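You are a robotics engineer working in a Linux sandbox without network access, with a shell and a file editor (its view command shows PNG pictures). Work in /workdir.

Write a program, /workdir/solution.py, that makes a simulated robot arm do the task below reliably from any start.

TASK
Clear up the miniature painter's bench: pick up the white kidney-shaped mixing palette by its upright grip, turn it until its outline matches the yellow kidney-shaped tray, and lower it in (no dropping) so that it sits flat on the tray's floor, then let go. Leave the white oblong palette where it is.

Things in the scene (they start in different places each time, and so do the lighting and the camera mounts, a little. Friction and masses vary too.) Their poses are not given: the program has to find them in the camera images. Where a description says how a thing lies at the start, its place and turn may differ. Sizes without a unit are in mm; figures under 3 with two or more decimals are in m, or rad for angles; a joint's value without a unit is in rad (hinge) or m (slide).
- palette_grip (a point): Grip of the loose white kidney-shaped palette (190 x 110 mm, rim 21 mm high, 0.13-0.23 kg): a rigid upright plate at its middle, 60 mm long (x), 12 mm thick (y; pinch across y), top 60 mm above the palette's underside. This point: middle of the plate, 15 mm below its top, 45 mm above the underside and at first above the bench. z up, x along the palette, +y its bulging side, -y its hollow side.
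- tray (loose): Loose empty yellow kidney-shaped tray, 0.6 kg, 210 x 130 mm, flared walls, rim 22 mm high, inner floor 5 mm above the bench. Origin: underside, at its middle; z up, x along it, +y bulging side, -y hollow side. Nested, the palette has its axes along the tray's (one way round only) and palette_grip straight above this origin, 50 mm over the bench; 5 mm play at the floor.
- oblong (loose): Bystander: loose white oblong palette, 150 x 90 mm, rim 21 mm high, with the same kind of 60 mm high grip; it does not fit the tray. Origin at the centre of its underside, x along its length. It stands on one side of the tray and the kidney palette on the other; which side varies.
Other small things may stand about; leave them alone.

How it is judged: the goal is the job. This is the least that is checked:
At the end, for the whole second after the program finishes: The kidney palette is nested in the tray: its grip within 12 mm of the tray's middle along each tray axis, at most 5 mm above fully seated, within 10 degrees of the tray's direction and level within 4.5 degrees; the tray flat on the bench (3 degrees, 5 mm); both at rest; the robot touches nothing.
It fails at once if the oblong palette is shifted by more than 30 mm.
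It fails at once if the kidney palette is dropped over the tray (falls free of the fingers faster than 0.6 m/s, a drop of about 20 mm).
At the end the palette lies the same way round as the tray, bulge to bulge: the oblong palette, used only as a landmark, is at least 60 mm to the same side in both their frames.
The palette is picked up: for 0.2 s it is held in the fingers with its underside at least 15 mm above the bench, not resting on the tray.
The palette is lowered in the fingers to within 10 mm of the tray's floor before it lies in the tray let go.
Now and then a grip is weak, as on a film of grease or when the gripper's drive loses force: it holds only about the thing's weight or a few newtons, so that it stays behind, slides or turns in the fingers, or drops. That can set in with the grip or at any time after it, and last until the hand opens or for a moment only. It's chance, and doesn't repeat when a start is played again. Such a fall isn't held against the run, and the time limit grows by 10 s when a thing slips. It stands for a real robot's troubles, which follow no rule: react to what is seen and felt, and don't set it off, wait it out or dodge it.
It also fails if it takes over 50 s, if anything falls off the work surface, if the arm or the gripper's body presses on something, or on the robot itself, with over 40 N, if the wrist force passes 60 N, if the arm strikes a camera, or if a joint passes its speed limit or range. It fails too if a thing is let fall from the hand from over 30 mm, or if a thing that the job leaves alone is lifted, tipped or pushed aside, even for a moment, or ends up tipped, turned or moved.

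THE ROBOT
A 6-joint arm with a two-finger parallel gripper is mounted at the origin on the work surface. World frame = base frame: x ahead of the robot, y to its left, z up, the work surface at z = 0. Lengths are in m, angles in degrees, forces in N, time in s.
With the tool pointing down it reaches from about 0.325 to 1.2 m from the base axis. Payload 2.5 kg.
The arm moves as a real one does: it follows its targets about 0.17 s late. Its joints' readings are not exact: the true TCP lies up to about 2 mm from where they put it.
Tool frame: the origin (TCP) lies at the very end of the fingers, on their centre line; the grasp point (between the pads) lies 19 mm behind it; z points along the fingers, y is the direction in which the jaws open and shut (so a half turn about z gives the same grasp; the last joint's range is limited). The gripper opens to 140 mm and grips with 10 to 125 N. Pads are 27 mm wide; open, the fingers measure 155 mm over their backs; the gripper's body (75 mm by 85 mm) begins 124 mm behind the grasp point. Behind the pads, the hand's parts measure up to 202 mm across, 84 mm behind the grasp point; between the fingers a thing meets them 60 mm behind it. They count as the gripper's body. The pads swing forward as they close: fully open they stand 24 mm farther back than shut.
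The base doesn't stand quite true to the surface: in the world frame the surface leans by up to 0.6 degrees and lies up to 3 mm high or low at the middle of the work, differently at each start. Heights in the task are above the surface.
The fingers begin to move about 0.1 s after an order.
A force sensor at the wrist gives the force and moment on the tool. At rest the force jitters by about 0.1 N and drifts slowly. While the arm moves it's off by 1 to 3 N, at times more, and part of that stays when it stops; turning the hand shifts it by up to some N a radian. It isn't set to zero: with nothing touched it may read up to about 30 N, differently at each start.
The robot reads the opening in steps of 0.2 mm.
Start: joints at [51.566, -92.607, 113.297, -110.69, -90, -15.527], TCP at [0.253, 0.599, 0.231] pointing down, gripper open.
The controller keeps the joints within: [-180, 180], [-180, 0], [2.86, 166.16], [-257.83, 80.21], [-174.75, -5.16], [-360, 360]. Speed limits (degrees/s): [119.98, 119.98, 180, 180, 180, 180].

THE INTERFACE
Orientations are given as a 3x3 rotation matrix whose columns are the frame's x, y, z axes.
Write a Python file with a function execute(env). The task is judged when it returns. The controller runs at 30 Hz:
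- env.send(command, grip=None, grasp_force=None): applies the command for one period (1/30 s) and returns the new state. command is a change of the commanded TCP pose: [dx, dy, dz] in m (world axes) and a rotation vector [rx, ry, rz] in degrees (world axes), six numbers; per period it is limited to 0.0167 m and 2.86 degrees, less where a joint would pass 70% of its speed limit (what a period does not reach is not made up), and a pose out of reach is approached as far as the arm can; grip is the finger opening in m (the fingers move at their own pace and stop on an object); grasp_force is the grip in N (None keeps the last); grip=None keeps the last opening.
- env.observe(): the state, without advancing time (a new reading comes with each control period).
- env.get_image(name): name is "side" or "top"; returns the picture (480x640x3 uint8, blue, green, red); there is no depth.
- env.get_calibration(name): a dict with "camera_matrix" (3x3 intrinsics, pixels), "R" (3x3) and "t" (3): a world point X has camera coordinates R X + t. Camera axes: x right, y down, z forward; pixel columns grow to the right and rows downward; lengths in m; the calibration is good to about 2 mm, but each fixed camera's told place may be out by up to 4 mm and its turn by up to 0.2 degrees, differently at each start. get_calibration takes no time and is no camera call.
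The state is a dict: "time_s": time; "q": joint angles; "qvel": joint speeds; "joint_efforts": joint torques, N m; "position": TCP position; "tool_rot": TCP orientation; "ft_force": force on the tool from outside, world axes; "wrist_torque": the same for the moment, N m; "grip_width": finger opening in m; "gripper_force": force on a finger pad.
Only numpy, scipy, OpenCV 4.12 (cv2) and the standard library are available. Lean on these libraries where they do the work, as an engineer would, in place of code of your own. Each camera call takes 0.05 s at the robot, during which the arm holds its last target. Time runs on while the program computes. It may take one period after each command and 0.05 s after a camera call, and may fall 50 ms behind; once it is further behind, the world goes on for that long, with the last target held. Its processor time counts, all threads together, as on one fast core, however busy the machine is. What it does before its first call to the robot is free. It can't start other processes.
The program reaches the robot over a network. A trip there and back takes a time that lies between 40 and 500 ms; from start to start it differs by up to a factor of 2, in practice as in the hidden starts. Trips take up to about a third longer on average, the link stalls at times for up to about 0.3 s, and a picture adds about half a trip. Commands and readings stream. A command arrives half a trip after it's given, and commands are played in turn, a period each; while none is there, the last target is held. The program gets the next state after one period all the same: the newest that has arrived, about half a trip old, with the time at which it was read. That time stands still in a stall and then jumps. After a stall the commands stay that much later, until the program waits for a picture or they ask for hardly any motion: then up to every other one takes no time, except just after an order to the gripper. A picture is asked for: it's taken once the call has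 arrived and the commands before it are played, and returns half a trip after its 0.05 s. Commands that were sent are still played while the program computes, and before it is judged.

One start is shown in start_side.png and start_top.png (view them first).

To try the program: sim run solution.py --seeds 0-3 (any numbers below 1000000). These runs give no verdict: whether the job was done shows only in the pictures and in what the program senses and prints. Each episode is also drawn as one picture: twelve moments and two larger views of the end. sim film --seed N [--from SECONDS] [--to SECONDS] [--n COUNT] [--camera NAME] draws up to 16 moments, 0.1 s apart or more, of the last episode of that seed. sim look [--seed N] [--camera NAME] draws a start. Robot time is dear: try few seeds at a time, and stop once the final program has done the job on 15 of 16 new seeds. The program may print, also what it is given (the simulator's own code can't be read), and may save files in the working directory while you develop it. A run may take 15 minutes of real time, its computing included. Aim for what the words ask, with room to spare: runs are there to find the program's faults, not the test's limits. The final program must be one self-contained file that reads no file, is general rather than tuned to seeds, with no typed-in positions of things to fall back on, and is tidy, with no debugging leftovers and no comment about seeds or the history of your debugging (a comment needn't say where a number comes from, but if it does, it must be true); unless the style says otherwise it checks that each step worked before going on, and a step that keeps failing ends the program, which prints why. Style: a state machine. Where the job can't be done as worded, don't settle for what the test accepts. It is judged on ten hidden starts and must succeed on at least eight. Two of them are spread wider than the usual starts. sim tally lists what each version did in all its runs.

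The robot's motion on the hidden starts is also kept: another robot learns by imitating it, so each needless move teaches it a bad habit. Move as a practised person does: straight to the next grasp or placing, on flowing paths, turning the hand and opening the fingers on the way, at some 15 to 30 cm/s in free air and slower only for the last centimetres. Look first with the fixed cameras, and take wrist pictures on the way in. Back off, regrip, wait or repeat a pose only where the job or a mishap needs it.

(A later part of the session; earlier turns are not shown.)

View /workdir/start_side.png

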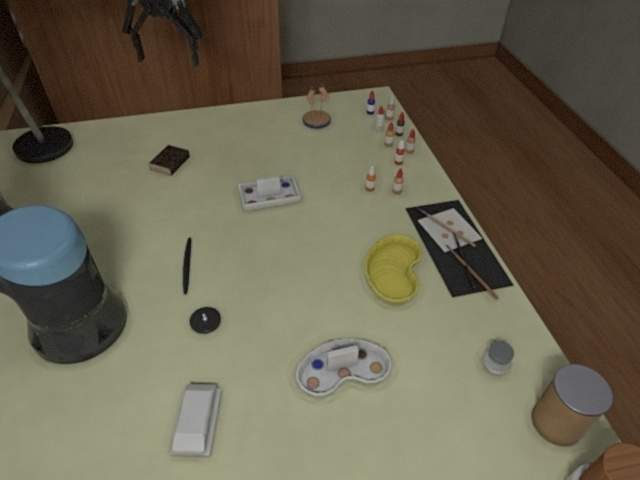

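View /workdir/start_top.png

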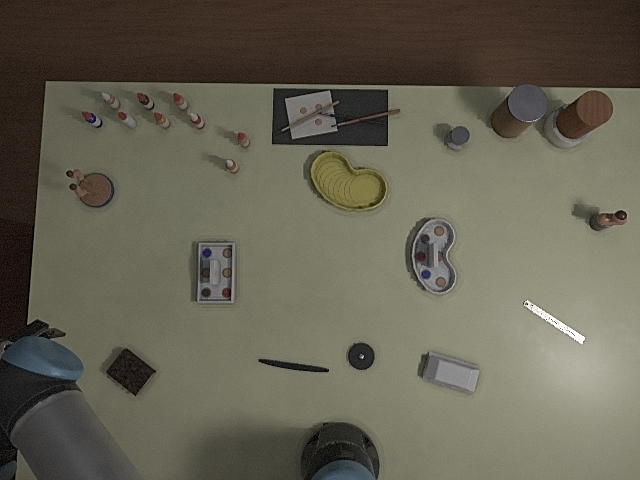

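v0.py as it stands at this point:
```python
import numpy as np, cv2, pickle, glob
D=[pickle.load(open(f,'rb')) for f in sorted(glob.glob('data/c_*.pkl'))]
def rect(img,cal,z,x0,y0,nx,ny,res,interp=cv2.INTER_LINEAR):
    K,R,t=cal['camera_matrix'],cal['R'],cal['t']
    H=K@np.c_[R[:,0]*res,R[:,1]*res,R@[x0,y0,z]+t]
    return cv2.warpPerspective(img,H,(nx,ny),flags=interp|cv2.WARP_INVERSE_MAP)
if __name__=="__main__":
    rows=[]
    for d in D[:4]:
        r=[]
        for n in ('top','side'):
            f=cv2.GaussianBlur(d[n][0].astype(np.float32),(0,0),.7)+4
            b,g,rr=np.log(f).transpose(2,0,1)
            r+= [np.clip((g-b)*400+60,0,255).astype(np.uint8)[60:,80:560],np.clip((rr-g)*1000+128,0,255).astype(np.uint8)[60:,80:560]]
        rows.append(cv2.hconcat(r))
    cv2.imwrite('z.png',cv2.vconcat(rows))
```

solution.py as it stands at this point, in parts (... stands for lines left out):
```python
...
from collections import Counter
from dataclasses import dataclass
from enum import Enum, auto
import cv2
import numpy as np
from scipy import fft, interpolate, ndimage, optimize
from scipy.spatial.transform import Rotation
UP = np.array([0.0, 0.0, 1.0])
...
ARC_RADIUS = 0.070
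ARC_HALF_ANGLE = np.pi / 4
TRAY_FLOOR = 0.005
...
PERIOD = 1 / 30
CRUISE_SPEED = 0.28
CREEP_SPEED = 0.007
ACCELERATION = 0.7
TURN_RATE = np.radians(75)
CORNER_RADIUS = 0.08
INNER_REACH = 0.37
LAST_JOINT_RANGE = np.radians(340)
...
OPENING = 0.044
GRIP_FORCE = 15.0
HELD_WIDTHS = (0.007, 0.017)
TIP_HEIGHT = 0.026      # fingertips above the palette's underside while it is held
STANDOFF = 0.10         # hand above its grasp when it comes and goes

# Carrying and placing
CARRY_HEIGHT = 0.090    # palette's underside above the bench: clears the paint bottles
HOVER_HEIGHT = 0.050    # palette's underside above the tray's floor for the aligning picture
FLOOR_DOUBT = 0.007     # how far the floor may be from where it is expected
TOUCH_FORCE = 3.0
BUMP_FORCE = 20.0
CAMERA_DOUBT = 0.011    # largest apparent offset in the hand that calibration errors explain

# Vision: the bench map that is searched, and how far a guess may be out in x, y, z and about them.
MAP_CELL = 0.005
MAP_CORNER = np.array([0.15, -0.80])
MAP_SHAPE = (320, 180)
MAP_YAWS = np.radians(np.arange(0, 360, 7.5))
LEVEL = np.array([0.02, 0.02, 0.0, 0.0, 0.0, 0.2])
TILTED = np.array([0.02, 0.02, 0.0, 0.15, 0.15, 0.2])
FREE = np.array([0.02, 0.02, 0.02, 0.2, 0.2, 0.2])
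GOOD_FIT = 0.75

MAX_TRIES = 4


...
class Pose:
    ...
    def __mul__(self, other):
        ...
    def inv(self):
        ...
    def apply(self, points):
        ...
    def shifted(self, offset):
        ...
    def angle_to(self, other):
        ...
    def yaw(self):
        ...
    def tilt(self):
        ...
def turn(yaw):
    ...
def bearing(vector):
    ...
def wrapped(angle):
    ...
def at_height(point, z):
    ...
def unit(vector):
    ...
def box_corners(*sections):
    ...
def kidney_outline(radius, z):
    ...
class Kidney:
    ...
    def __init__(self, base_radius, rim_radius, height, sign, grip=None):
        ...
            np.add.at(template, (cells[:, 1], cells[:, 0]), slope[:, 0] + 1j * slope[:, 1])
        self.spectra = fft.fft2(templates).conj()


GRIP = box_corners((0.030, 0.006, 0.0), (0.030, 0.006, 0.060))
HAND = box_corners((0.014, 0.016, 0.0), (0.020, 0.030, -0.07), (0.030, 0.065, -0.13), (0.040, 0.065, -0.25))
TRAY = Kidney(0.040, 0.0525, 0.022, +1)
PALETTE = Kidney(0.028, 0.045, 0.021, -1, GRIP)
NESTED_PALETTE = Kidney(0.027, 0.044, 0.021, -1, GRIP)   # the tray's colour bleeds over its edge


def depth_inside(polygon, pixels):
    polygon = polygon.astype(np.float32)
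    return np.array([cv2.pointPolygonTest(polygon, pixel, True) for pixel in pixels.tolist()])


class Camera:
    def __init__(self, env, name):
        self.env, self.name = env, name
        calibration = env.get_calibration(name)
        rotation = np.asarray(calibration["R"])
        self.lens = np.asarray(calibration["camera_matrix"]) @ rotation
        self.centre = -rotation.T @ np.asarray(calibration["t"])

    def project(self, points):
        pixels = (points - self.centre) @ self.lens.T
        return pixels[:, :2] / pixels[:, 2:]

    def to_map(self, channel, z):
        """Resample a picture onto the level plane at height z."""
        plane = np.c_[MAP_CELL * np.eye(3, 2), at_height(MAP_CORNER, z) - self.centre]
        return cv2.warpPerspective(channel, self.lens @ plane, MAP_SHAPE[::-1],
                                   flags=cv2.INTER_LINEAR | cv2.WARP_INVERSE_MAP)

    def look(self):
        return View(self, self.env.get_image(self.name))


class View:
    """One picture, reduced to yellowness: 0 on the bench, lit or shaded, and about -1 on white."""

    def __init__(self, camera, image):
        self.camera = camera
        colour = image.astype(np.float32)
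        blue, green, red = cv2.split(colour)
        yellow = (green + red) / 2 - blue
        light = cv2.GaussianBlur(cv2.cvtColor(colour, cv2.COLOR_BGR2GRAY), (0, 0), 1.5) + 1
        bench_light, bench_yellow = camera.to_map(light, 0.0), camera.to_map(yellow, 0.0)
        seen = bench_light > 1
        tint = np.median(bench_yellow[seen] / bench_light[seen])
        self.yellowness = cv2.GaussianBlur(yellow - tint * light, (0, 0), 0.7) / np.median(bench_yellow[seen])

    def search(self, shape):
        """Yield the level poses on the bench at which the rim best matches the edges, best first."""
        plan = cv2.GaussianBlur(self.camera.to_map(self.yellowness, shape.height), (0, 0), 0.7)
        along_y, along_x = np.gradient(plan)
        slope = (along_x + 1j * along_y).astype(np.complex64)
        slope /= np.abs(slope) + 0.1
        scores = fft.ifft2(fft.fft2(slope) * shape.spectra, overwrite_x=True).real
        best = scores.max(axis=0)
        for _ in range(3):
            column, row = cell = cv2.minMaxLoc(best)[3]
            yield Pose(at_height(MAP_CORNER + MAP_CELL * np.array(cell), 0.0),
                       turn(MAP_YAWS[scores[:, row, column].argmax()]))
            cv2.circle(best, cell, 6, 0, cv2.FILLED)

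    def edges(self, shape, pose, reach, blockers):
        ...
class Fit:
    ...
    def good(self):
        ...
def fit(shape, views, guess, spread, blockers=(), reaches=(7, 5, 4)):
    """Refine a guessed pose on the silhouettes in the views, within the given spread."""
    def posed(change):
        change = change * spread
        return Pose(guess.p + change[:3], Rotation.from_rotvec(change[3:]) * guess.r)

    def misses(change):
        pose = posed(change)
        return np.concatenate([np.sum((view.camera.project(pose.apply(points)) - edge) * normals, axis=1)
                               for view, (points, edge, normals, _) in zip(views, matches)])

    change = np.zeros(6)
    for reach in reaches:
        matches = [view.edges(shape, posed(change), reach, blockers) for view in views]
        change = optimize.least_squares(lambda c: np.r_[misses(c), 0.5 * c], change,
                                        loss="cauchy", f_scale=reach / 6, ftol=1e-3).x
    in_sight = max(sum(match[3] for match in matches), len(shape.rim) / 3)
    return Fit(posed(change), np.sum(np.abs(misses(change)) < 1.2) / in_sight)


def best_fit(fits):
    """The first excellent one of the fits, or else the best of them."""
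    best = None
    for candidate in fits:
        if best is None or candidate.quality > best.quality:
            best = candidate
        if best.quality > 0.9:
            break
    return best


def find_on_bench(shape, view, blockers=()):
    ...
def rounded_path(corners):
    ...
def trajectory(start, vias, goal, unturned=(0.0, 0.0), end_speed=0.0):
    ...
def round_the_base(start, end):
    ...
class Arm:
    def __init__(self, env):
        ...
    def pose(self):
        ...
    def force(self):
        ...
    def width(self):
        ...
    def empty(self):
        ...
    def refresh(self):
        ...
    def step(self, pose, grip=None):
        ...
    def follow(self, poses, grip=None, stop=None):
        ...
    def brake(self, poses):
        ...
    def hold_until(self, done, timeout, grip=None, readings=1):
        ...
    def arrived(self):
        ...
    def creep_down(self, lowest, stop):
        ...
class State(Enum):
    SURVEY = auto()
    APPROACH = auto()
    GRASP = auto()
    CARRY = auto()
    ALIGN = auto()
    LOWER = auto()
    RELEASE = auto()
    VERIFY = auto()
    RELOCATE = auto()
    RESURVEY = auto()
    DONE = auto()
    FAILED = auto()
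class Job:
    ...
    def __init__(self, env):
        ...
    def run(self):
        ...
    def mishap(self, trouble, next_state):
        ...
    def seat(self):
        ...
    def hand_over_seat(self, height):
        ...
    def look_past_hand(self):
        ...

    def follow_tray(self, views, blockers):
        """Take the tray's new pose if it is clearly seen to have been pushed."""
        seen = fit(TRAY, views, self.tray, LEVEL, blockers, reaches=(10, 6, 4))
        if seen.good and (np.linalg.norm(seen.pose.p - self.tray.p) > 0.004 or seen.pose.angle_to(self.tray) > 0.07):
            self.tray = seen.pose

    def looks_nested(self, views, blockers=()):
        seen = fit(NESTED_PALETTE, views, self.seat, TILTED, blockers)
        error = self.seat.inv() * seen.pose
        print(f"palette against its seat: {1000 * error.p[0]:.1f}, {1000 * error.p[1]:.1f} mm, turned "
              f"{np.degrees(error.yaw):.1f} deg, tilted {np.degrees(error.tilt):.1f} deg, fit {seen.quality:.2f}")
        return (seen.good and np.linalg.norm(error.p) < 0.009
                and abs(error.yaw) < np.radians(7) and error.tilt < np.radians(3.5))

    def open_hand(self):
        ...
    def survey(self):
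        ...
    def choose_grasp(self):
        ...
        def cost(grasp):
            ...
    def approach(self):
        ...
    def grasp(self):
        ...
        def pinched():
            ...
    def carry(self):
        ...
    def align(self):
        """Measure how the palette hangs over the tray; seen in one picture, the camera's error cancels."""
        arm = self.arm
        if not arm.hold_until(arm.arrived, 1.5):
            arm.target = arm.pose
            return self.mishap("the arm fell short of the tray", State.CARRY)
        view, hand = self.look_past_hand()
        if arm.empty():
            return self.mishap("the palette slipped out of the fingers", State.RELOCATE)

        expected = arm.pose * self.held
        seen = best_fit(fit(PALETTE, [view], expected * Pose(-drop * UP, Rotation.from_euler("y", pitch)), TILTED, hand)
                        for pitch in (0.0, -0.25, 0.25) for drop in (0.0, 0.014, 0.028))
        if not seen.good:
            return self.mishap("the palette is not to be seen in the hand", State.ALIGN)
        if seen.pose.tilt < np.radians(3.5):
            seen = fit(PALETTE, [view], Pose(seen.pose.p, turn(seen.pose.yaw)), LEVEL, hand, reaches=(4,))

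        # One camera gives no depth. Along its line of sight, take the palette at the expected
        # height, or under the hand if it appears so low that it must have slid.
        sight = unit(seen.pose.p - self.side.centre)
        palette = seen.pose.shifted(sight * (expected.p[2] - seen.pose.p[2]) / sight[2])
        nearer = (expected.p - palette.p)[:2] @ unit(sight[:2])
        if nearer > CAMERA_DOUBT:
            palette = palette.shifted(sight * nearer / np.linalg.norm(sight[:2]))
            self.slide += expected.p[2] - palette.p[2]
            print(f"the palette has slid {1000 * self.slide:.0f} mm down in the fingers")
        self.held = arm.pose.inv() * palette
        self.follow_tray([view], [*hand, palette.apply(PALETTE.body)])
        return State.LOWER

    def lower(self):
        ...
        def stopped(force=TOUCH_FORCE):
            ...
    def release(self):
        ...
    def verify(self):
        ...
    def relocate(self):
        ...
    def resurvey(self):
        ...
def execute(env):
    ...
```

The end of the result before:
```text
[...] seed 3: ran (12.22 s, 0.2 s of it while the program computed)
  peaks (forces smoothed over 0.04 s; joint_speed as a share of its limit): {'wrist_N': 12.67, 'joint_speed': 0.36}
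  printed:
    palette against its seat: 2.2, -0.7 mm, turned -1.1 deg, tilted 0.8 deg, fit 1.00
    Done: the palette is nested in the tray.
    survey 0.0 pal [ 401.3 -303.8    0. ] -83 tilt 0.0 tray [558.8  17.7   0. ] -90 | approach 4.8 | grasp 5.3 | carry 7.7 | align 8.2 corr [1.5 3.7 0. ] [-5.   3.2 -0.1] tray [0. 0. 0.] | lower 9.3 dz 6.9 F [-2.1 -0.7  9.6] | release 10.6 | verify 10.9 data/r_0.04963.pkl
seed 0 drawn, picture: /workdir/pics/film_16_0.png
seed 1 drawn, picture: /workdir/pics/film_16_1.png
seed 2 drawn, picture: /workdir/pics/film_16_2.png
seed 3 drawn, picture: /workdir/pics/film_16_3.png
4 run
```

```bash
cd /workdir; cat > off.py <<'E'
from solution import *
import pickle,glob,sys
np.set_printoptions(precision=1,suppress=True,linewidth=200)
class Env:
    def __init__(s,d): s.d=d;s.i=0
    def get_calibration(s,n): return s.d['cal'][n]
    def get_image(s,n): s.i+=1;return s.d['imgs'][s.i-1][2]
    def observe(s): return s.d['imgs'][max(s.i-1,0)][3]
def tile(im,v,S,p,B,z=4):
    cx,cy=v.camera.project(p.p[None])[0];M=np.array([[z,0,240-z*cx],[0,z,230-z*cy]])
    a=cv2.warpAffine(im,M,(480,440),flags=2);b=cv2.cvtColor(np.clip(cv2.warpAffine(v.yellowness,M,(480,440))*70+110,0,255).astype(np.uint8),8)
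    for pts,col in((v.camera.project(p.apply(S.rim)),(0,0,255)),(v.edges(S,p,7,B)[1],(0,255,0))):
        for u in pts: cv2.circle(b,tuple(np.rint(M@np.r_[u,1]).astype(int).tolist()),2,col,-1)
    return cv2.vconcat([a,b])
if __name__=='__main__':
  T=[]
  for f in sys.argv[1:]:
    d=pickle.load(open(f,'rb'));e=Env(d);j=Job(e);j.survey();j.held=j.choose_grasp().inv()*j.palette
    v,B=j.look_past_hand();p=j.arm.pose*j.held;s=fit(PALETTE,[v],p,LEVEL,B);print(f,(s.pose.p-p.p)*1e3,s.quality)
    T.append(tile(d['imgs'][2][2],v,PALETTE,s.pose,B))
  cv2.imwrite('z.png',cv2.hconcat(T))
E
python3 off.py data/r_*
```

View /workdir/z.png

View /workdir/pics/film_16_2.png

```text
data/r_0.02641.pkl [8.  4.2 0. ] 0.7625
data/r_0.03745.pkl [2.8 0.6 0. ] 0.8552631578947368
data/r_0.04963.pkl [-0.9 -0.6  0. ] 0.8311688311688312
data/r_0.05610.pkl [-5.4  4.9  0. ] 0.9866666666666667
```

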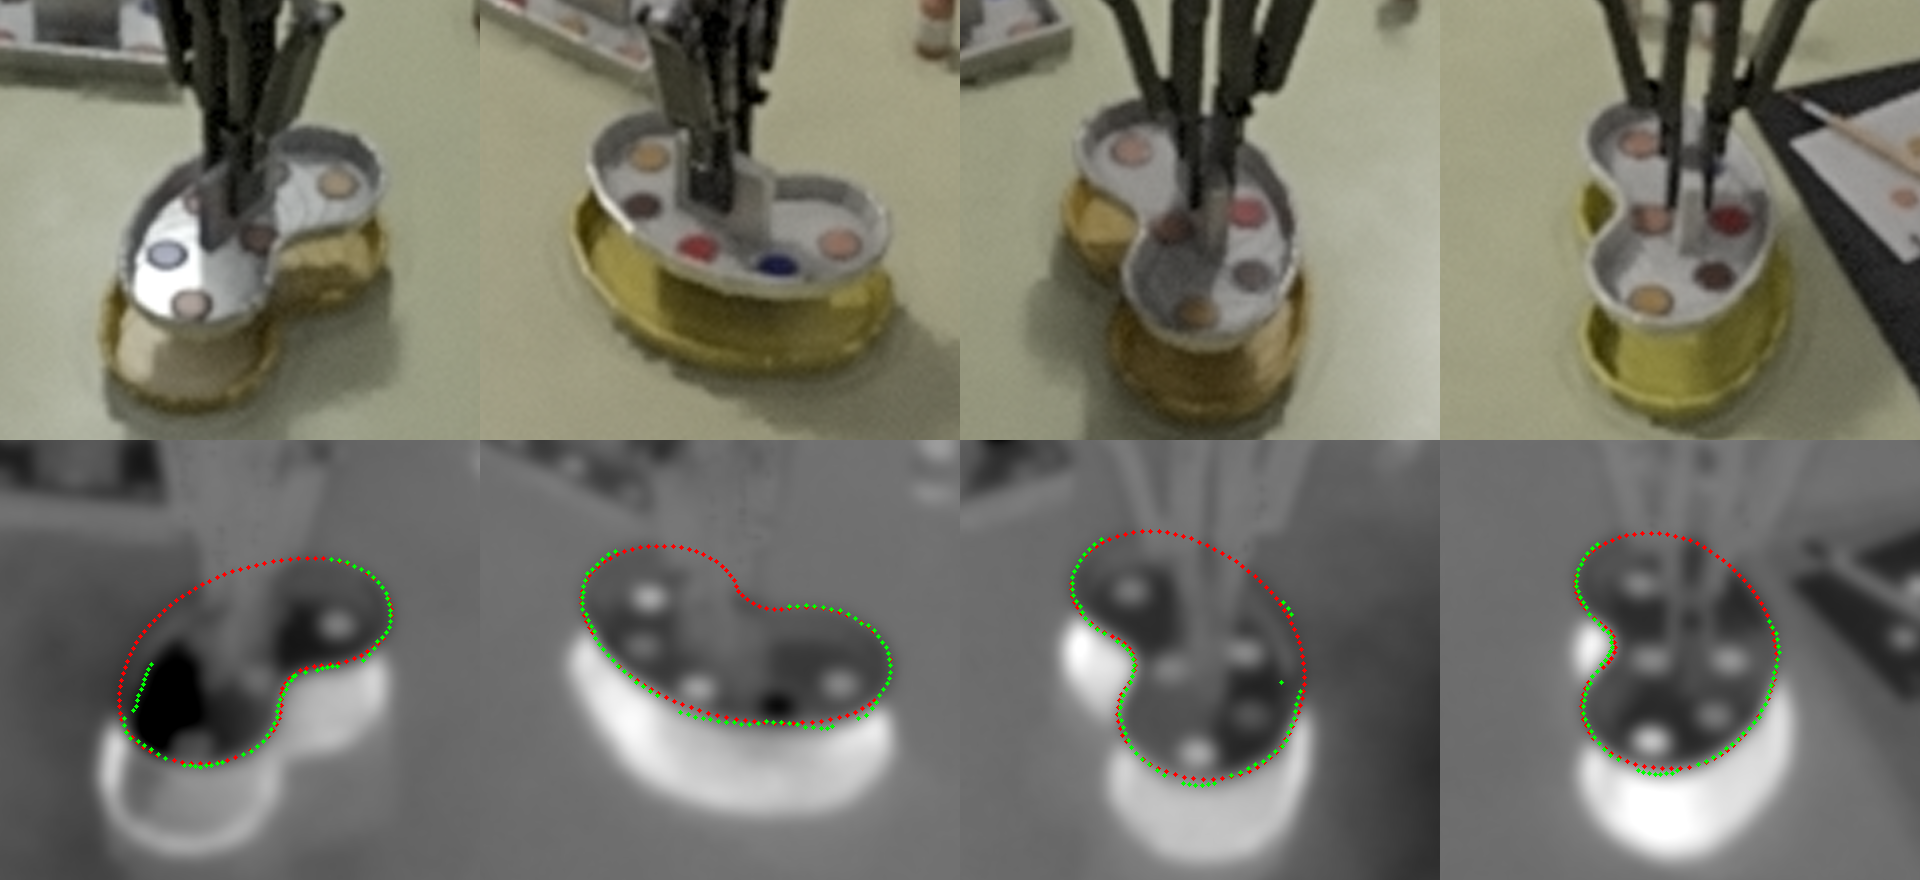

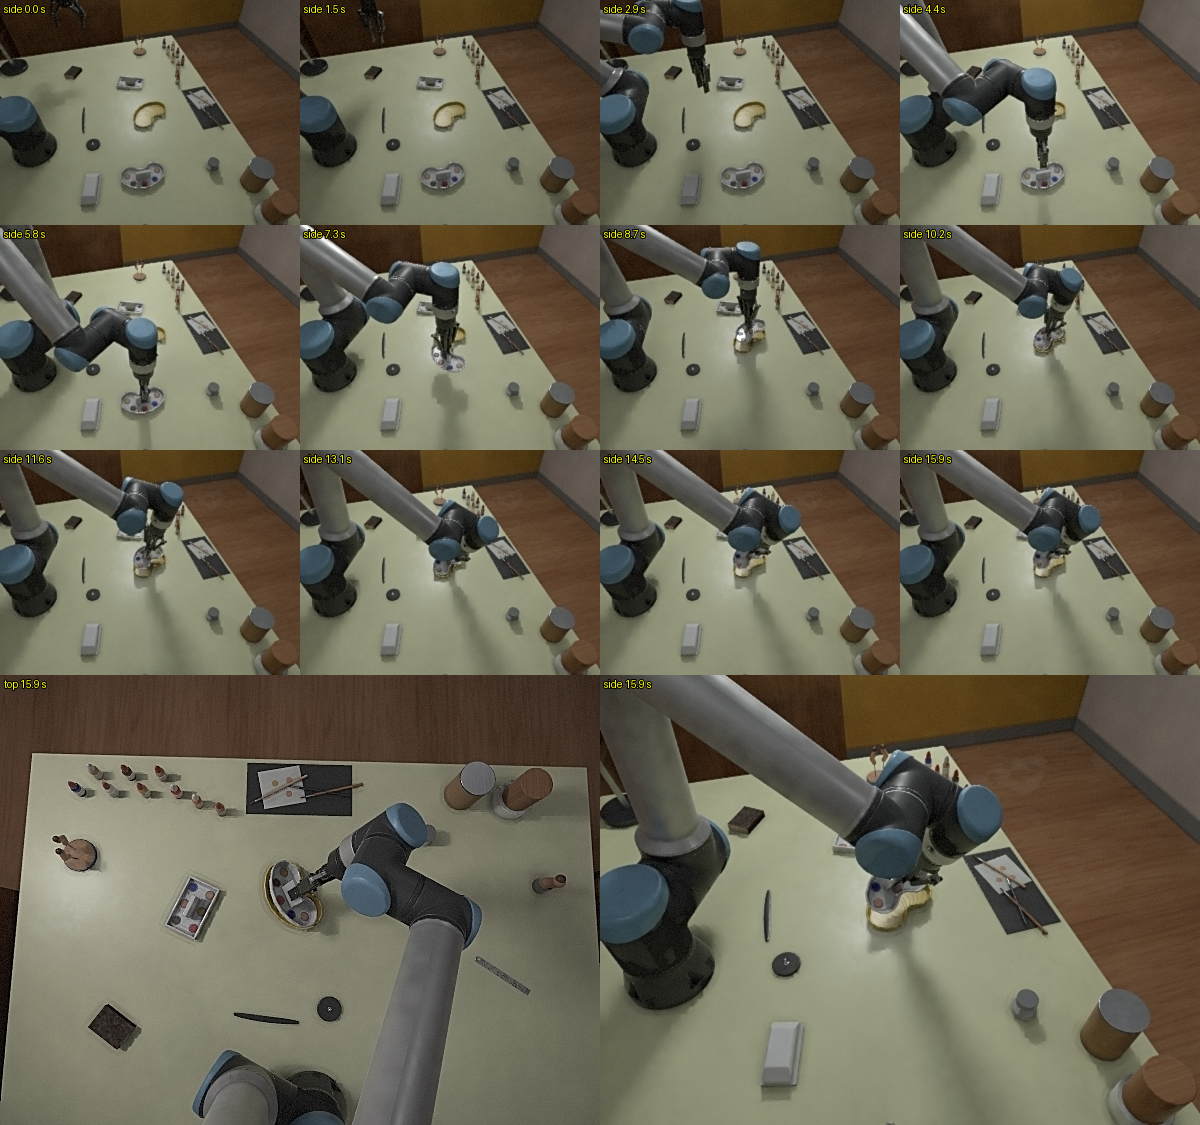

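```bash
cd /workdir; sed -i 's/Rotation.from_rotvec(change\[3:\]) \* guess.r)/guess.r * Rotation.from_rotvec(change[3:]))/' solution.py
cat > v6.py <<'E'
from off import *
from v0 import D
class E0:
    def __init__(s,c): s.c=c
    def get_calibration(s,n): return s.c
def mk(im,cal,mode):
    cam=Camera(E0(cal),'');v=View(cam,im)
    c=im.astype(np.float32);b,g,r=cv2.split(c);y=(g+r)/2-b;L=cv2.GaussianBlur(cv2.cvtColor(c,6),(0,0),1.5)+1
    bl,by=cam.to_map(L,0),cam.to_map(y,0);s=bl>1;tint=np.median(by[s]/bl[s]);my=np.median(by[s])
    if mode=='ratio': v.yellowness=cv2.GaussianBlur(y/L,(0,0),.7)/tint-1
    if mode=='plain': v.yellowness=cv2.GaussianBlur(y,(0,0),.7)/my-1
    if mode=='sqrt': v.yellowness=cv2.GaussianBlur(y/np.sqrt(L),(0,0),.7)/np.sqrt(my*tint)-1
    return v
H=[]
for f in sorted(glob.glob('data/r_*')):
    d=pickle.load(open(f,'rb'));H.append((d['cal'],d['imgs'][1][2],d['imgs'][2][2],d['imgs'][2][3],d['imgs'][-1][2] if d['imgs'][-1][0]=='verify' else None))
for f in sorted(glob.glob('data/e_*')):
    d=pickle.load(open(f,'rb'));H.append((d['cal'],d['start'][0][1],d['hover'][0][1],d['hover'][1],d['end'][0][1]))
PITCH=np.array([.02,.02,0,0,.15,.2])
for mode in('orig','ratio','sqrt','plain'):
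  VV=[[mk(d[n][0],d[n+'_cal'],mode) for n in('top','side')] for d in D]
  TT=[]
  for V in VV:
      a=find_on_bench(TRAY,V[0]);b=fit(TRAY,V[1:],a.pose,LEVEL);TT.append((b.pose.p-a.pose.p,wrapped(b.pose.yaw-a.pose.yaw),a.quality,b.quality,fit(TRAY,V[1:],b.pose,TILTED).pose.tilt))
  print(mode,'TRAY yaw rms %.2f'%np.degrees(np.sqrt(np.mean([t[1]**2 for t in TT]))),'minq',np.min([t[2:4] for t in TT],0)*100,'tilt',np.degrees([t[4] for t in TT]))
  for rb,rr in((.028,.045),(.031,.045),(.028,.0445),(.031,.0445),(.033,.0445),(.031,.0455),(.033,.046)):
    S=Kidney(rb,rr,.021,-1,GRIP);o=[]
    for V,t in zip(VV,TT):
      a=find_on_bench(S,V[0]);b=fit(S,V[1:],a.pose,LEVEL);o.append((np.linalg.norm(b.pose.p-a.pose.p-t[0])*1e3,np.degrees(wrapped(b.pose.yaw-a.pose.yaw)),np.degrees(fit(S,V[1:],b.pose,TILTED).pose.tilt),a.quality,b.quality))
    o=np.array(o);h=[];en=[]
    for cal,st,hv,s,end in H:
      t=find_on_bench(TRAY,mk(st,cal['side'],'orig')).pose;v=mk(hv,cal['side'],mode);B=[Pose(s['position'],Rotation.from_matrix(s['tool_rot'])).apply(HAND)]
      g=t.shifted(UP*(s['position'][2]-.026));a=fit(S,[v],g,LEVEL,B);h.append((a.quality*100,np.degrees(fit(S,[v],g,PITCH,B).pose.tilt),(a.pose.p-g.p)[1]*1e3))
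      if end is not None: en.append(np.degrees(fit(S,[mk(end,cal['side'],mode)],t.shifted(.005*UP),TILTED).pose.tilt))
    h=np.array(h).T
    print(' ',rb,rr,'rms pos,yaw,tilt',np.sqrt((o[:,:3]**2).mean(0)),'minq',o[:,3:].min(0)*100,'hover q',h[0].round(),'pitch',h[1],'dy',h[2],'endtilt',np.array(en))
E
python3 v6.py
```

```text
orig TRAY yaw rms 0.74 minq [100.   90.2] tilt [0.4 1.6 0.4 1.  0.6 0.2 1.  2.1 0.6 1. ]
  0.028 0.045 rms pos,yaw,tilt [3.9 0.6 2.2] minq [99.  88.4] hover q [ 76.  86.  83.  99.  95. 100.] pitch [0.1 1.4 0.8 0.5 0.  0.8] dy [ 4.3  0.8 -0.5  4.7 -0.   2.3] endtilt [2.2 2.5 2.7 2.5 3.7]
  0.031 0.045 rms pos,yaw,tilt [4.4 0.6 2.4] minq [99.  88.2] hover q [ 74.  91.  89. 100.  98. 100.] pitch [0.3 1.1 0.7 0.2 0.2 0.4] dy [6.2 1.6 0.4 5.9 1.2 3.6] endtilt [4.2 3.3 3.6 4.2 4.5]
  0.028 0.0445 rms pos,yaw,tilt [4.  0.6 1.9] minq [98.  89.5] hover q [77. 81. 85. 96. 95. 96.] pitch [0.6 1.9 1.2 1.1 0.6 1.3] dy [ 4.   0.3 -1.2  4.4  0.   1.9] endtilt [1.5 1.8 1.8 1.6 2.7]
  0.031 0.0445 rms pos,yaw,tilt [4.6 0.6 2. ] minq [98.  87.2] hover q [76. 92. 87. 96. 98. 97.] pitch [0.1 1.6 1.1 0.7 0.3 1. ] dy [6.  1.2 0.4 5.6 1.3 3.4] endtilt [3.7 2.5 2.6 3.5 3.5]
  0.033 0.0445 rms pos,yaw,tilt [5.  0.6 2.6] minq [98.  80.2] hover q [ 71.  89.  88.  97.  98. 100.] pitch [1.1 1.5 0.8 0.1 0.1 0.1] dy [7.7 2.7 1.7 6.9 2.2 4.8] endtilt [5.2 3.5 4.1 5.3 5. ]
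  0.031 0.0455 rms pos,yaw,tilt [4.2 0.7 4.3] minq [100.   84.5] hover q [ 73.  91.  87. 100.  98. 100.] pitch [0.5 0.4 0.3 0.5 0.8 0.1] dy [6.5 1.9 0.4 6.1 1.  3.7] endtilt [4.7 4.  4.4 5.2 5.4]
  0.033 0.046 rms pos,yaw,tilt [4.3 1.3 5.8] minq [97.1 77.6] hover q [72. 88. 80. 95. 95. 95.] pitch [1.5 0.4 0.1 1.1 1.7 1. ] dy [8.2 3.1 1.6 7.4 2.1 5. ] endtilt [6.7 6.  6.3 7.3 7.1]
ratio TRAY yaw rms 1.14 minq [92.2 79.8] tilt [0.9 0.9 0.9 1.1 1.  1.7 1.3 2.5 1.4 1.3]
  0.028 0.045 rms pos,yaw,tilt [3.7 0.6 1.3] minq [96.1 89.5] hover q [83. 77. 79. 81. 98. 84.] pitch [1.3 0.1 1.3 0.1 0.5 0.5] dy [ 1.4 -2.3 -2.8  3.1 -2.1  0.6] endtilt [2.7 1.9 2.5 2.4 3.2]
  0.031 0.045 rms pos,yaw,tilt [4.2 0.6 1.9] minq [96.1 88.2] hover q [ 73.  88.  83.  86. 100.  84.] pitch [2.  0.5 1.8 0.8 1.1 0. ] dy [ 3.7 -2.3 -3.3  4.8 -0.5  2.5] endtilt [4.4 2.8 3.2 4.2 4.3]
  0.028 0.0445 rms pos,yaw,tilt [3.8 0.5 1.6] minq [96.1 86.3] hover q [ 80.  74.  79.  84. 100.  86.] pitch [0.9 0.8 1.8 0.8 0.1 0.8] dy [ 1.5 -2.7 -2.9  3.1 -2.   0.7] endtilt [1.8 1.1 1.7 1.5 2.5]
  0.031 0.0445 rms pos,yaw,tilt [4.4 0.4 2. ] minq [96.1 86.3] hover q [ 81.  84.  84.  86. 100.  86.] pitch [1.9 0.3 2.1 0.  0.8 0.2] dy [ 3.8 -2.4 -3.   4.8 -0.4  2.5] endtilt [3.9 2.  2.5 3.3 3.4]
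  0.033 0.0445 rms pos,yaw,tilt [4.8 0.4 2.7] minq [96.1 86. ] hover q [74. 92. 90. 81. 99. 81.] pitch [2.5 0.1 1.7 2.  1.3 2.3] dy [ 5.8 -1.2 -2.3  6.   1.   3.7] endtilt [5.5 3.1 3.6 5.6 4.6]
  0.031 0.0455 rms pos,yaw,tilt [4.1 0.8 2.5] minq [95.1 88.1] hover q [69. 88. 81. 87. 96. 81.] pitch [2.3 0.6 1.3 1.9 1.7 0.2] dy [ 3.7 -2.1 -3.7  4.8 -0.7  2.6] endtilt [5.  3.5 3.9 5.  5.2]
  0.033 0.046 rms pos,yaw,tilt [4.6 1.4 3.9] minq [92.2 71.7] hover q [65. 92. 80. 77. 89. 76.] pitch [3.3 1.5 0.9 2.6 2.8 3. ] dy [ 5.7 -1.1 -2.8  7.9  1.1  4. ] endtilt [7.  5.7 5.8 7.4 6.8]
sqrt TRAY yaw rms 0.73 minq [99.  86.7] tilt [0.3 0.4 0.8 1.1 0.8 0.2 1.8 2.5 0.9 1.1]
  0.028 0.045 rms pos,yaw,tilt [3.5 0.6 1.2] minq [96.1 83.2] hover q [92. 81. 88. 81. 98. 77.] pitch [1.5 0.5 0.8 0.2 0.7 1.1] dy [ 1.4 -1.9 -2.6  2.7 -1.7  0.4] endtilt [2.3 2.1 2.5 2.2 4. ]
  0.031 0.045 rms pos,yaw,tilt [3.7 0.5 1.9] minq [96.1 81.7] hover q [ 83.  88.  97.  83. 100.  80.] pitch [2.4 1.2 0.6 1.  1.3 2.5] dy [ 3.6 -1.5 -1.9  4.8 -0.2  2.5] endtilt [4.2 3.  3.4 4.1 4.7]
  0.028 0.0445 rms pos,yaw,tilt [3.5 0.6 1.4] minq [95.1 83.2] hover q [ 96.  79.  95.  82. 100.  83.] pitch [1.2 0.3 0.3 0.4 0.1 0.1] dy [ 1.4 -2.3 -2.9  2.8 -1.6  0.4] endtilt [1.6 1.3 1.7 1.4 3. ]
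  0.031 0.0445 rms pos,yaw,tilt [3.8 0.4 1.8] minq [95.1 80.6] hover q [ 82.  88.  99.  89. 100.  88.] pitch [2.2 0.8 0.1 0.6 0.7 1.2] dy [ 2.9 -1.9 -1.8  4.9 -0.1  2.4] endtilt [3.6 2.2 2.4 3.1 3.8]
  0.033 0.0445 rms pos,yaw,tilt [4.  0.4 2.4] minq [95.1 80.4] hover q [78. 83. 99. 90. 98. 81.] pitch [3.  0.8 0.8 2.1 1.4 2.5] dy [ 5.8 -0.5 -0.3  6.1  1.3  4. ] endtilt [5.3 3.4 3.8 5.1 5.1]
  0.031 0.0455 rms pos,yaw,tilt [3.6 0.7 2.6] minq [96.1 82.8] hover q [72. 86. 92. 81. 98. 72.] pitch [2.6 1.6 0.9 2.1 1.8 2.7] dy [ 3.2 -1.3 -1.8  4.9 -0.2  2.5] endtilt [4.8 3.8 4.  4.9 5.6]
  0.033 0.046 rms pos,yaw,tilt [3.8 1.3 4. ] minq [92.2 68.5] hover q [67. 82. 83. 75. 77. 79.] pitch [3.6 2.3 1.6 2.7 2.9 2.7] dy [ 6.2 -0.1 -0.5  8.   1.3  5.8] endtilt [6.7 6.  5.9 7.2 7.7]
plain TRAY yaw rms 0.52 minq [100.  96.] tilt [0.3 1.  2.  1.2 0.5 0.5 1.3 2.5 1.8 1.4]
  0.028 0.045 rms pos,yaw,tilt [3.3 0.6 1.6] minq [93.1 72.3] hover q [99. 86. 95. 87. 93. 82.] pitch [1.7 0.7 1.6 0.6 1.2 1. ] dy [ 2.  -1.  -1.3  3.1 -1.4  0.4] endtilt [2.1 2.1 2.6 2.1 4.5]
  0.031 0.045 rms pos,yaw,tilt [3.3 0.6 2.4] minq [93.1 69.9] hover q [92. 81. 94. 89. 99. 82.] pitch [2.2 1.  2.  1.3 1.5 1.9] dy [ 3.4 -0.3  0.3  5.   0.1  2.7] endtilt [4.  3.  3.3 3.8 5.2]
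  0.028 0.0445 rms pos,yaw,tilt [3.3 0.5 1.5] minq [91.2 74.7] hover q [ 99.  87.  97.  88. 100.  86.] pitch [1.2 0.3 1.3 0.4 0.5 0.8] dy [ 1.7 -1.5 -1.7  3.3 -1.2  0.7] endtilt [1.5 1.4 1.7 1.2 3.6]
  0.031 0.0445 rms pos,yaw,tilt [3.3 0.4 2.1] minq [91.2 71.1] hover q [ 92.  81.  99.  99. 100.  83.] pitch [2.  0.5 1.8 0.8 0.9 1.7] dy [ 3.  -0.4  0.   5.2  0.2  2.7] endtilt [3.4 2.1 2.4 2.7 4.4]
  0.033 0.0445 rms pos,yaw,tilt [3.2 0.4 2.8] minq [91.2 67.5] hover q [83. 77. 88. 97. 93. 91.] pitch [2.8 1.  2.4 1.  1.5 1.7] dy [5.5 0.3 2.5 6.6 1.4 4.5] endtilt [5.1 3.3 3.9 4.6 5.7]
  0.031 0.0455 rms pos,yaw,tilt [3.4 0.8 4.5] minq [93.1 71.1] hover q [81. 80. 82. 85. 86. 80.] pitch [2.6 1.6 2.2 1.7 2.1 2.4] dy [4.1 0.2 0.9 5.2 0.1 2.6] endtilt [4.5 3.7 4.2 4.8 6.3]
  0.033 0.046 rms pos,yaw,tilt [3.3 1.6 4.4] minq [90.2 63.9] hover q [68. 76. 58. 75. 70. 68.] pitch [3.7 2.3 2.8 1.8 3.1 2.4] dy [6.1 1.4 2.8 6.9 1.5 5.6] endtilt [6.5 5.8 6.  6.9 8.4]
```

```bash
cd /workdir; python3 - <<'E'
s=open('solution.py').read()
def rep(a,b):
    global s
    assert s.count(a)==1,a
    s=s.replace(a,b)
def between(a,b,new):
    global s
    i=s.index(a);j=s.index(b,i);s=s[:i]+new+s[j:]
between('    """One picture, reduced','    def search','''    """One picture, reduced to yellowness: about 0 on white, 1 on the bench and more on the tray."""

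    def __init__(self, camera, image):
        self.camera = camera
        colour = image.astype(np.float32)
        blue, green, red = cv2.split(colour)
        light = cv2.GaussianBlur(cv2.cvtColor(colour, cv2.COLOR_BGR2GRAY), (0, 0), 1.5) + 1
        # Shadows scale colour and glare only adds white: the root keeps both effects small.
        yellow = cv2.GaussianBlur(((green + red) / 2 - blue) / np.sqrt(light), (0, 0), 0.7)
        bench = camera.to_map(yellow, 0.0)
        self.yellowness = yellow / np.median(bench[bench != 0])

''')
rep("PALETTE = Kidney(0.028, 0.045,","PALETTE = Kidney(0.030, 0.0445,")
rep("< 1.2) / in_sight","< 1.5) / in_sight")
rep("TILTED = np","PINCHED = np.array([0.02, 0.02, 0.0, 0.0, 0.15, 0.0])\nTILTED = np")
rep("and how far a guess may be out in x, y, z and about them.","and how far a guess may be out in x, y, z and about its axes.")
rep("best.quality > 0.9:","best.quality > 0.85:")
between('        seen = best_fit(fit(PALETTE, [view], expected','        # One camera','''        guesses = (expected * Pose(-drop * UP, Rotation.from_euler("y", pitch))
                   for pitch in (0.0, -0.25, 0.25) for drop in (0.0, 0.014, 0.028))
        seen = best_fit(fit(PALETTE, [view], guess, PINCHED, hand) for guess in guesses)
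        if not seen.good:
            return self.mishap("the palette is felt but not clearly seen in the hand", State.LOWER)
        if seen.pose.angle_to(expected) < np.radians(4):
            seen.pose.r = expected.r

''')
rep("error.tilt < np.radians(3.5)","error.tilt < np.radians(4)")
open('solution.py','w').write(s)
E
cat > v7.py <<'E'
from off import *
from v0 import D
class E0:
    def __init__(s,c): s.c=c
    def get_calibration(s,n): return s.c
L=[(d[n][0],d[n+'_cal'],n) for n in('top','side') for d in D]+[(cv2.imread('pics/look_%d.png'%i),D[0]['top_cal'],'look') for i in range(5,29)]
for im,cal,n in L:
    v=View(Camera(E0(cal),''),im);c=im.astype(float);y=v.camera.to_map(((c[...,1]+c[...,2])/2-c[...,0]),0)
    print(n,'%.0f'%np.median(y[y!=0]),*[np.array([fit(S,[v],g,LEVEL).quality*100 for g in v.search(S)]).round() for S in(PALETTE,TRAY)])
E
python3 v7.py; cat solution.py dbg.py > d.py; sim run d.py --seeds 2-7
```

```text
top 21 [100.  39.  41.] [100.  53. 100.]
top 18 [100.  38.  49.] [100.  52.  52.]
top 19 [100.  55.  40.] [100.  97.  81.]
top 18 [96. 36. 36.] [100.  51.  94.]
top 18 [97. 40. 36.] [100. 100.  50.]
top 21 [99. 32. 37.] [100.  43. 100.]
top 19 [96. 31. 36.] [100.  49. 100.]
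top 21 [100.  44.  50.] [100.  54. 100.]
top 20 [97. 45. 36.] [100.  48.  68.]
top 18 [99. 35. 38.] [100.  50. 100.]
side 29 [95. 36. 32.] [100. 100. 100.]
side 23 [97. 36. 34.] [100.  17. 100.]
side 25 [92. 26. 35.] [100.  50. 100.]
side 24 [98. 25. 35.] [98. 51. 51.]
side 24 [90. 41. 32.] [97. 97. 99.]
side 27 [100.  34.  44.] [100. 100.  48.]
side 22 [100.  38.  46.] [97. 95. 81.]
side 27 [85. 37. 31.] [97. 98. 98.]
side 26 [96. 42. 32.] [93. 53. 96.]
side 24 [100.  35.  44.] [100.  97.  43.]
look 18 [97. 53. 35.] [100. 100. 100.]
look 22 [86. 44. 44.] [100.  51. 100.]
look 19 [99. 36. 39.] [100. 100.  49.]
look 17 [96. 44. 38.] [100.  53.  69.]
look 18 [100.  46.  44.] [100.  96.  89.]
look 20 [99. 41. 38.] [100.  51. 100.]
look 19 [85. 40. 39.] [100.  96. 100.]
look 17 [100.  44.  43.] [100.  61. 100.]
look 19 [98. 45. 34.] [100.  50. 100.]
look 18 [100.  42.  37.] [100.  55. 100.]
look 18 [100.  45.  37.] [100.  57. 100.]
look 17 [98. 39. 36.] [100.  50.  57.]
look 19 [96. 48. 38.] [100.  51.  49.]
look 18 [100.  41.  39.] [100.  54.  49.]
look 18 [95. 44. 40.] [100.  66.  48.]
look 18 [95. 43. 39.] [100.  53.  54.]
look 18 [100.  49.  38.] [100. 100. 100.]
look 19 [100.  37.  33.] [100.  55. 100.]
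look 19 [100.  36.  38.] [100.  51.  62.]
look 19 [66. 40. 35.] [100.  51.  87.]
look 20 [100.  40.  51.] [100. 100.  56.]
look 19 [95. 43. 44.] [84. 51. 82.]
look 17 [100.  49.  36.] [100. 100.  62.]
look 19 [74. 49. 34.] [ 99.  98. 100.]
seed 2: ran (13.72 s, 0.09 s of it while the program computed)
  peaks (forces smoothed over 0.04 s; joint_speed as a share of its limit): {'wrist_N': 22.37, 'joint_speed': 0.53}
  printed:
    palette against its seat: 0.8, -0.2 mm, turned 0.3 deg, tilted 0.7 deg, fit 1.00
    Done: the palette is nested in the tray.
    survey 0.0 pal [ 437.8 -278.7    0. ] 176 tilt 0.0 tray [556.   61.6   0. ] 33 | approach 4.7 | grasp 5.5 | carry 8.5 | align 9.0 corr [6.9 2.1 0. ] [0. 0. 0.] tray [0. 0. 0.] | lower 10.6 dz 3.2 F [-2.4 -0.5  9.7] | release 12.0 | verify 12.3 data/r_0.02641.pkl
seed 3: ran (12.27 s, 0.1 s of it while the program computed)
  peaks (forces smoothed over 0.04 s; joint_speed as a share of its limit): {'wrist_N': 39.19, 'joint_speed': 0.36}
  printed:
    palette against its seat: -3.4, 2.7 mm, turned -0.8 deg, tilted 2.4 deg, fit 0.97
    palette against its seat: -5.5, 1.6 mm, turned -0.9 deg, tilted 1.3 deg, fit 1.00
    Done: the palette is nested in the tray.
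    survey 0.0 pal [ 400.3 -304.9    0. ] -83 tilt 0.0 tray [557.9  16.6   0. ] -90 | approach 4.8 | grasp 5.3 | carry 7.7 | align 8.2 corr [-3.2 -6.2 -0. ] [ 0.  0. -0.] tray [0. 0. 0.] | lower 9.3 dz 8.4 F [ 1.  -1.7  8. ] | release 10.7 | verify 10.9 data/r_0.04963.pkl
seed 4: ran (13.12 s, 0.09 s of it while the program computed)
  peaks (forces smoothed over 0.04 s; joint_speed as a share of its limit): {'wrist_N': 22.06, 'joint_speed': 0.33}
  printed:
    palette against its seat: -0.0, -0.8 mm, turned -0.5 deg, tilted 0.1 deg, fit 1.00
    Done: the palette is nested in the tray.
    survey 0.0 pal [ 527.6 -206.5    0. ] -78 tilt 0.0 tray [552.6   8.2   0. ] 22 | approach 4.6 | grasp 5.2 | carry 7.5 | align 8.2 corr [ 0.6  2.  -0. ] [-0. -0. -0.] tray [0. 0. 0.] | lower 10.2 dz -0.0 F [-2.  -0.3  9.3] | release 11.5 | verify 11.7 data/r_0.04902.pkl
seed 5: ran (12.7 s, 0.09 s of it while the program computed)
  peaks (forces smoothed over 0.04 s; joint_speed as a share of its limit): {'wrist_N': 9.68, 'joint_speed': 0.49}
  printed:
    palette against its seat: -0.4, -1.7 mm, turned 0.6 deg, tilted 1.2 deg, fit 1.00
    Done: the palette is nested in the tray.
    survey 0.0 pal [502.2 371.3   0. ] 141 tilt 0.0 tray [657.4 -91.3   0. ] -25 | approach 2.8 | grasp 3.4 | carry 6.7 | align 7.2 corr [-1.6  3.9 -0. ] [-0. -0. -0.] tray [0. 0. 0.] | lower 9.7 dz -2.9 F [-0.4 -0.1  4. ] | release 11.1 | verify 11.3 data/r_0.04459.pkl
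seed 6: ran (11.03 s, 0.09 s of it while the program computed)
  peaks (forces smoothed over 0.04 s; joint_speed as a share of its limit): {'wrist_N': 25.62, 'joint_speed': 0.58}
  printed:
    palette against its seat: 0.9, -1.2 mm, turned -0.9 deg, tilted 0.5 deg, fit 1.00
    Done: the palette is nested in the tray.
    survey 0.0 pal [530.6 335.6   0. ] -80 tilt 0.0 tray [547.9  77.4   0. ] -15 | approach 2.9 | grasp 3.5 | carry 5.5 | align 6.1 corr [0.9 2.7 0. ] [-0.  0.  0.] tray [0. 0. 0.] | lower 8.1 dz -0.2 F [-2.6 -0.5 11.5] | release 9.4 | verify 9.7 data/r_0.02870.pkl
seed 7: ran (13.97 s, 0.09 s of it while the program computed)
  peaks (forces smoothed over 0.04 s; joint_speed as a share of its limit): {'wrist_N': 6.36, 'joint_speed': 0.46}
  printed:
    palette against its seat: -0.4, 0.1 mm, turned -1.7 deg, tilted 0.6 deg, fit 1.00
    Done: the palette is nested in the tray.
    survey 0.0 pal [ 547.  -311.7    0. ] 33 tilt 0.0 tray [519.4 -96.9   0. ] -142 | approach 5.0 | grasp 5.5 | carry 8.8 | align 9.3 corr [ 0.   0.5 -0. ] [0. 0. 0.] tray [-0.8  1.6  0. ] | lower 10.8 dz 3.4 F [-0.7 -1.   4.8] | release 12.1 | verify 12.6 data/r_0.04446.pkl
seed 2 drawn, picture: /workdir/pics/film_22_2.png
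seed 3 drawn, picture: /workdir/pics/film_22_3.png
seed 4 drawn, picture: /workdir/pics/film_22_4.png
seed 5 drawn, picture: /workdir/pics/film_22_5.png
seed 6 drawn, picture: /workdir/pics/film_22_6.png
seed 7 drawn, picture: /workdir/pics/film_22_7.png
6 run
```

```bash
cd /workdir; cat > ed.py <<'E'
s=open('solution.py').read()
def rep(a,b):
    global s
    assert s.count(a)==1,a
    s=s.replace(a,b);open('solution.py','w').write(s)
def between(a,b,new):
    global s
    i=s.index(a);j=s.index(b,i);s=s[:i]+new+s[j:];open('solution.py','w').write(s)
E
python3 - <<'E'
from ed import *
rep("            seen.pose.r = expected.r\n","            seen = fit(PALETTE, [view], Pose(seen.pose.p, expected.r), SHIFTED, hand, reaches=(5, 4))\n")
rep("LEVEL = np","SHIFTED = np.array([0.02, 0.02, 0.0, 0.0, 0.0, 0.0])\nLEVEL = np")
between("        # One camera","        self.held = arm.pose.inv() * palette",'''        # One camera cannot tell nearer from lower: share the difference between the two, and
        # take all that calibration errors cannot explain for sliding in the fingers.
        sight = seen.pose.p - self.side.centre
        sight /= np.linalg.norm(sight[:2])
        palette = seen.pose.shifted(sight * (expected.p[2] - seen.pose.p[2]) / sight[2])
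        nearer = (expected.p - palette.p) @ sight
        palette = palette.shifted(sight * (nearer - min(nearer / 2, CAMERA_DOUBT)))
        self.slide += max(0.0, expected.p[2] - palette.p[2])
        if self.slide > FLOOR_DOUBT:
            print(f"the palette hangs {1000 * self.slide:.0f} mm low in the fingers")
''')
rep("CAMERA_DOUBT = 0.011    # largest apparent offset in the hand that calibration errors explain","CAMERA_DOUBT = 0.004    # offset in the hand that calibration errors readily explain")
rep("FLOOR_DOUBT = 0.007","FLOOR_DOUBT = 0.008")
between("        seen = fit(TRAY, views, self.tray, LEVEL","    def looks_nested",'''        if fit(TRAY, views, self.tray, np.zeros(6), blockers, reaches=(4,)).quality < 0.5:
            seen = fit(TRAY, views, self.tray, LEVEL, blockers, reaches=(10, 6, 4))
            if seen.good:
                self.tray = seen.pose

''')
E
cat solution.py dbg.py > d.py; sim run d.py --seeds 28-29;sim run d.py --seeds 33-33; python3 - <<'E'
from off import *
T=[]
for f in sorted(glob.glob('data/r_*')):
    d=pickle.load(open(f,'rb'));e=Env(d);j=Job(e);v0=View(j.top,d['imgs'][0][2]);a=find_on_bench(PALETTE,v0)
    if a.quality<.9: T.append(tile(d['imgs'][0][2],v0,PALETTE,a.pose,[]))
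    if j.survey()!=State.APPROACH: print(f,a.quality);continue
    j.held=j.choose_grasp().inv()*j.palette
    v,B=j.look_past_hand();p=j.arm.pose*j.held;s=fit(PALETTE,[v],p,SHIFTED,B);pi=fit(PALETTE,[v],p,PINCHED,B);B.append(s.pose.apply(PALETTE.body))
    t=fit(TRAY,[v],j.tray,LEVEL,B,(10,6,4));q0=fit(TRAY,[v],j.tray,np.zeros(6),B,(4,)).quality
    print(f,'%.2f hov %.2f pitch %.1f tray q0 %.2f q %.2f'%(a.quality,s.quality,np.degrees(pi.pose.tilt),q0,t.quality),(t.pose.p-j.tray.p)*1e3,'%.1f'%np.degrees(t.pose.angle_to(j.tray)))
    if '04446' in f: T.append(tile(d['imgs'][2][2],v,TRAY,j.tray,B))
cv2.imwrite('z.png',cv2.hconcat(T))
E
```

View /workdir/z.png

```text
seed 28: ran (12.11 s, 0.08 s of it while the program computed)
  peaks (forces smoothed over 0.04 s; joint_speed as a share of its limit): {'wrist_N': 15.14, 'joint_speed': 0.35}
  printed:
    palette against its seat: 0.3, 1.4 mm, turned 0.4 deg, tilted 0.8 deg, fit 1.00
    Done: the palette is nested in the tray.
    survey 0.0 pal [ 454.  -195.9    0. ] -130 tilt 0.0 tray [577.8 -47.7   0. ] -49 | approach 4.4 | grasp 4.9 | carry 6.9 | align 7.3 corr [-2.2  1.1  0.3] [ 0.  0. -0.] tray [0. 0. 0.] | lower 9.2 dz 1.8 F [-1.9  0.7  7.9] | release 10.5 | verify 10.8 data/r_0.05303.pkl
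seed 29: ran (13.42 s, 0.07 s of it while the program computed)
  peaks (forces smoothed over 0.04 s; joint_speed as a share of its limit): {'wrist_N': 27.16, 'joint_speed': 0.37}
  printed:
    palette against its seat: -0.0, -1.8 mm, turned -0.8 deg, tilted 0.8 deg, fit 1.00
    Done: the palette is nested in the tray.
    survey 0.0 pal [ 453.7 -316.5    0. ] -105 tilt 0.0 tray [428.3 -28.    0. ] 5 | approach 4.8 | grasp 5.2 | carry 7.8 | align 8.1 corr [-0.6  2.2  2.4] [ 0. -0.  0.] tray [0. 0. 0.] | lower 10.4 dz 0.2 F [0.1 1.3 4.6] | release 11.8 | verify 12.1 data/r_0.07229.pkl
seed 28 drawn, picture: /workdir/pics/film_24_28.png
seed 29 drawn, picture: /workdir/pics/film_24_29.png
2 run
seed 33: ran (14.61 s, 0.1 s of it while the program computed)
  peaks (forces smoothed over 0.04 s; joint_speed as a share of its limit): {'wrist_N': 16.96, 'joint_speed': 0.36}
  printed:
    palette against its seat: 2.2, -0.0 mm, turned -0.2 deg, tilted 1.2 deg, fit 1.00
    Done: the palette is nested in the tray.
    survey 0.0 pal [ 378.6 -381.2    0. ] 105 tilt 0.0 tray [633.7  68.2   0. ] -94 | approach 5.0 | grasp 5.6 | carry 9.0 | align 9.5 corr [-3.  -0.5 -1.5] [-0.  0.  0.] tray [0. 0. 0.] | lower 11.6 dz -0.9 F [-2.2  0.6  8.4] | release 12.9 | verify 13.3 data/r_0.04337.pkl
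seed 33 drawn, picture: /workdir/pics/film_25_33.png
1 run
data/r_0.02641.pkl 1.00 hov 0.99 pitch 1.2 tray q0 1.00 q 1.00 [-0.5  1.1  0. ] 1.1
data/r_0.02870.pkl 1.00 hov 0.92 pitch 0.5 tray q0 1.00 q 1.00 [-0.4 -0.1  0. ] 0.4
data/r_0.03745.pkl 0.97 hov 0.89 pitch 0.6 tray q0 0.78 q 0.89 [0.9 2.8 0. ] 5.9
data/r_0.04337.pkl 1.00 hov 1.00 pitch 0.2 tray q0 1.00 q 1.00 [0.7 0.4 0. ] 0.3
data/r_0.04446.pkl 0.96 hov 1.00 pitch 0.3 tray q0 0.89 q 0.94 [-0.8  1.6  0. ] 5.6
data/r_0.04459.pkl 0.97 hov 1.00 pitch 0.6 tray q0 0.95 q 0.93 [-0.8  0.5  0. ] 0.3
data/r_0.04902.pkl 0.99 hov 1.00 pitch 0.8 tray q0 1.00 q 1.00 [-0.3 -0.6  0. ] 0.7
data/r_0.04963.pkl 0.96 hov 0.99 pitch 1.7 tray q0 0.94 q 0.94 [2.4 0.8 0. ] 0.5
data/r_0.05303.pkl 1.00 hov 0.95 pitch 0.7 tray q0 0.98 q 0.98 [-0.8 -0.4  0. ] 0.3
data/r_0.05610.pkl 0.99 hov 0.86 pitch 0.1 tray q0 0.94 q 0.96 [-0.6  2.2  0. ] 3.2
data/r_0.07229.pkl 0.97 hov 1.00 pitch 0.2 tray q0 1.00 q 1.00 [ 0.4 -0.   0. ] 0.3
```

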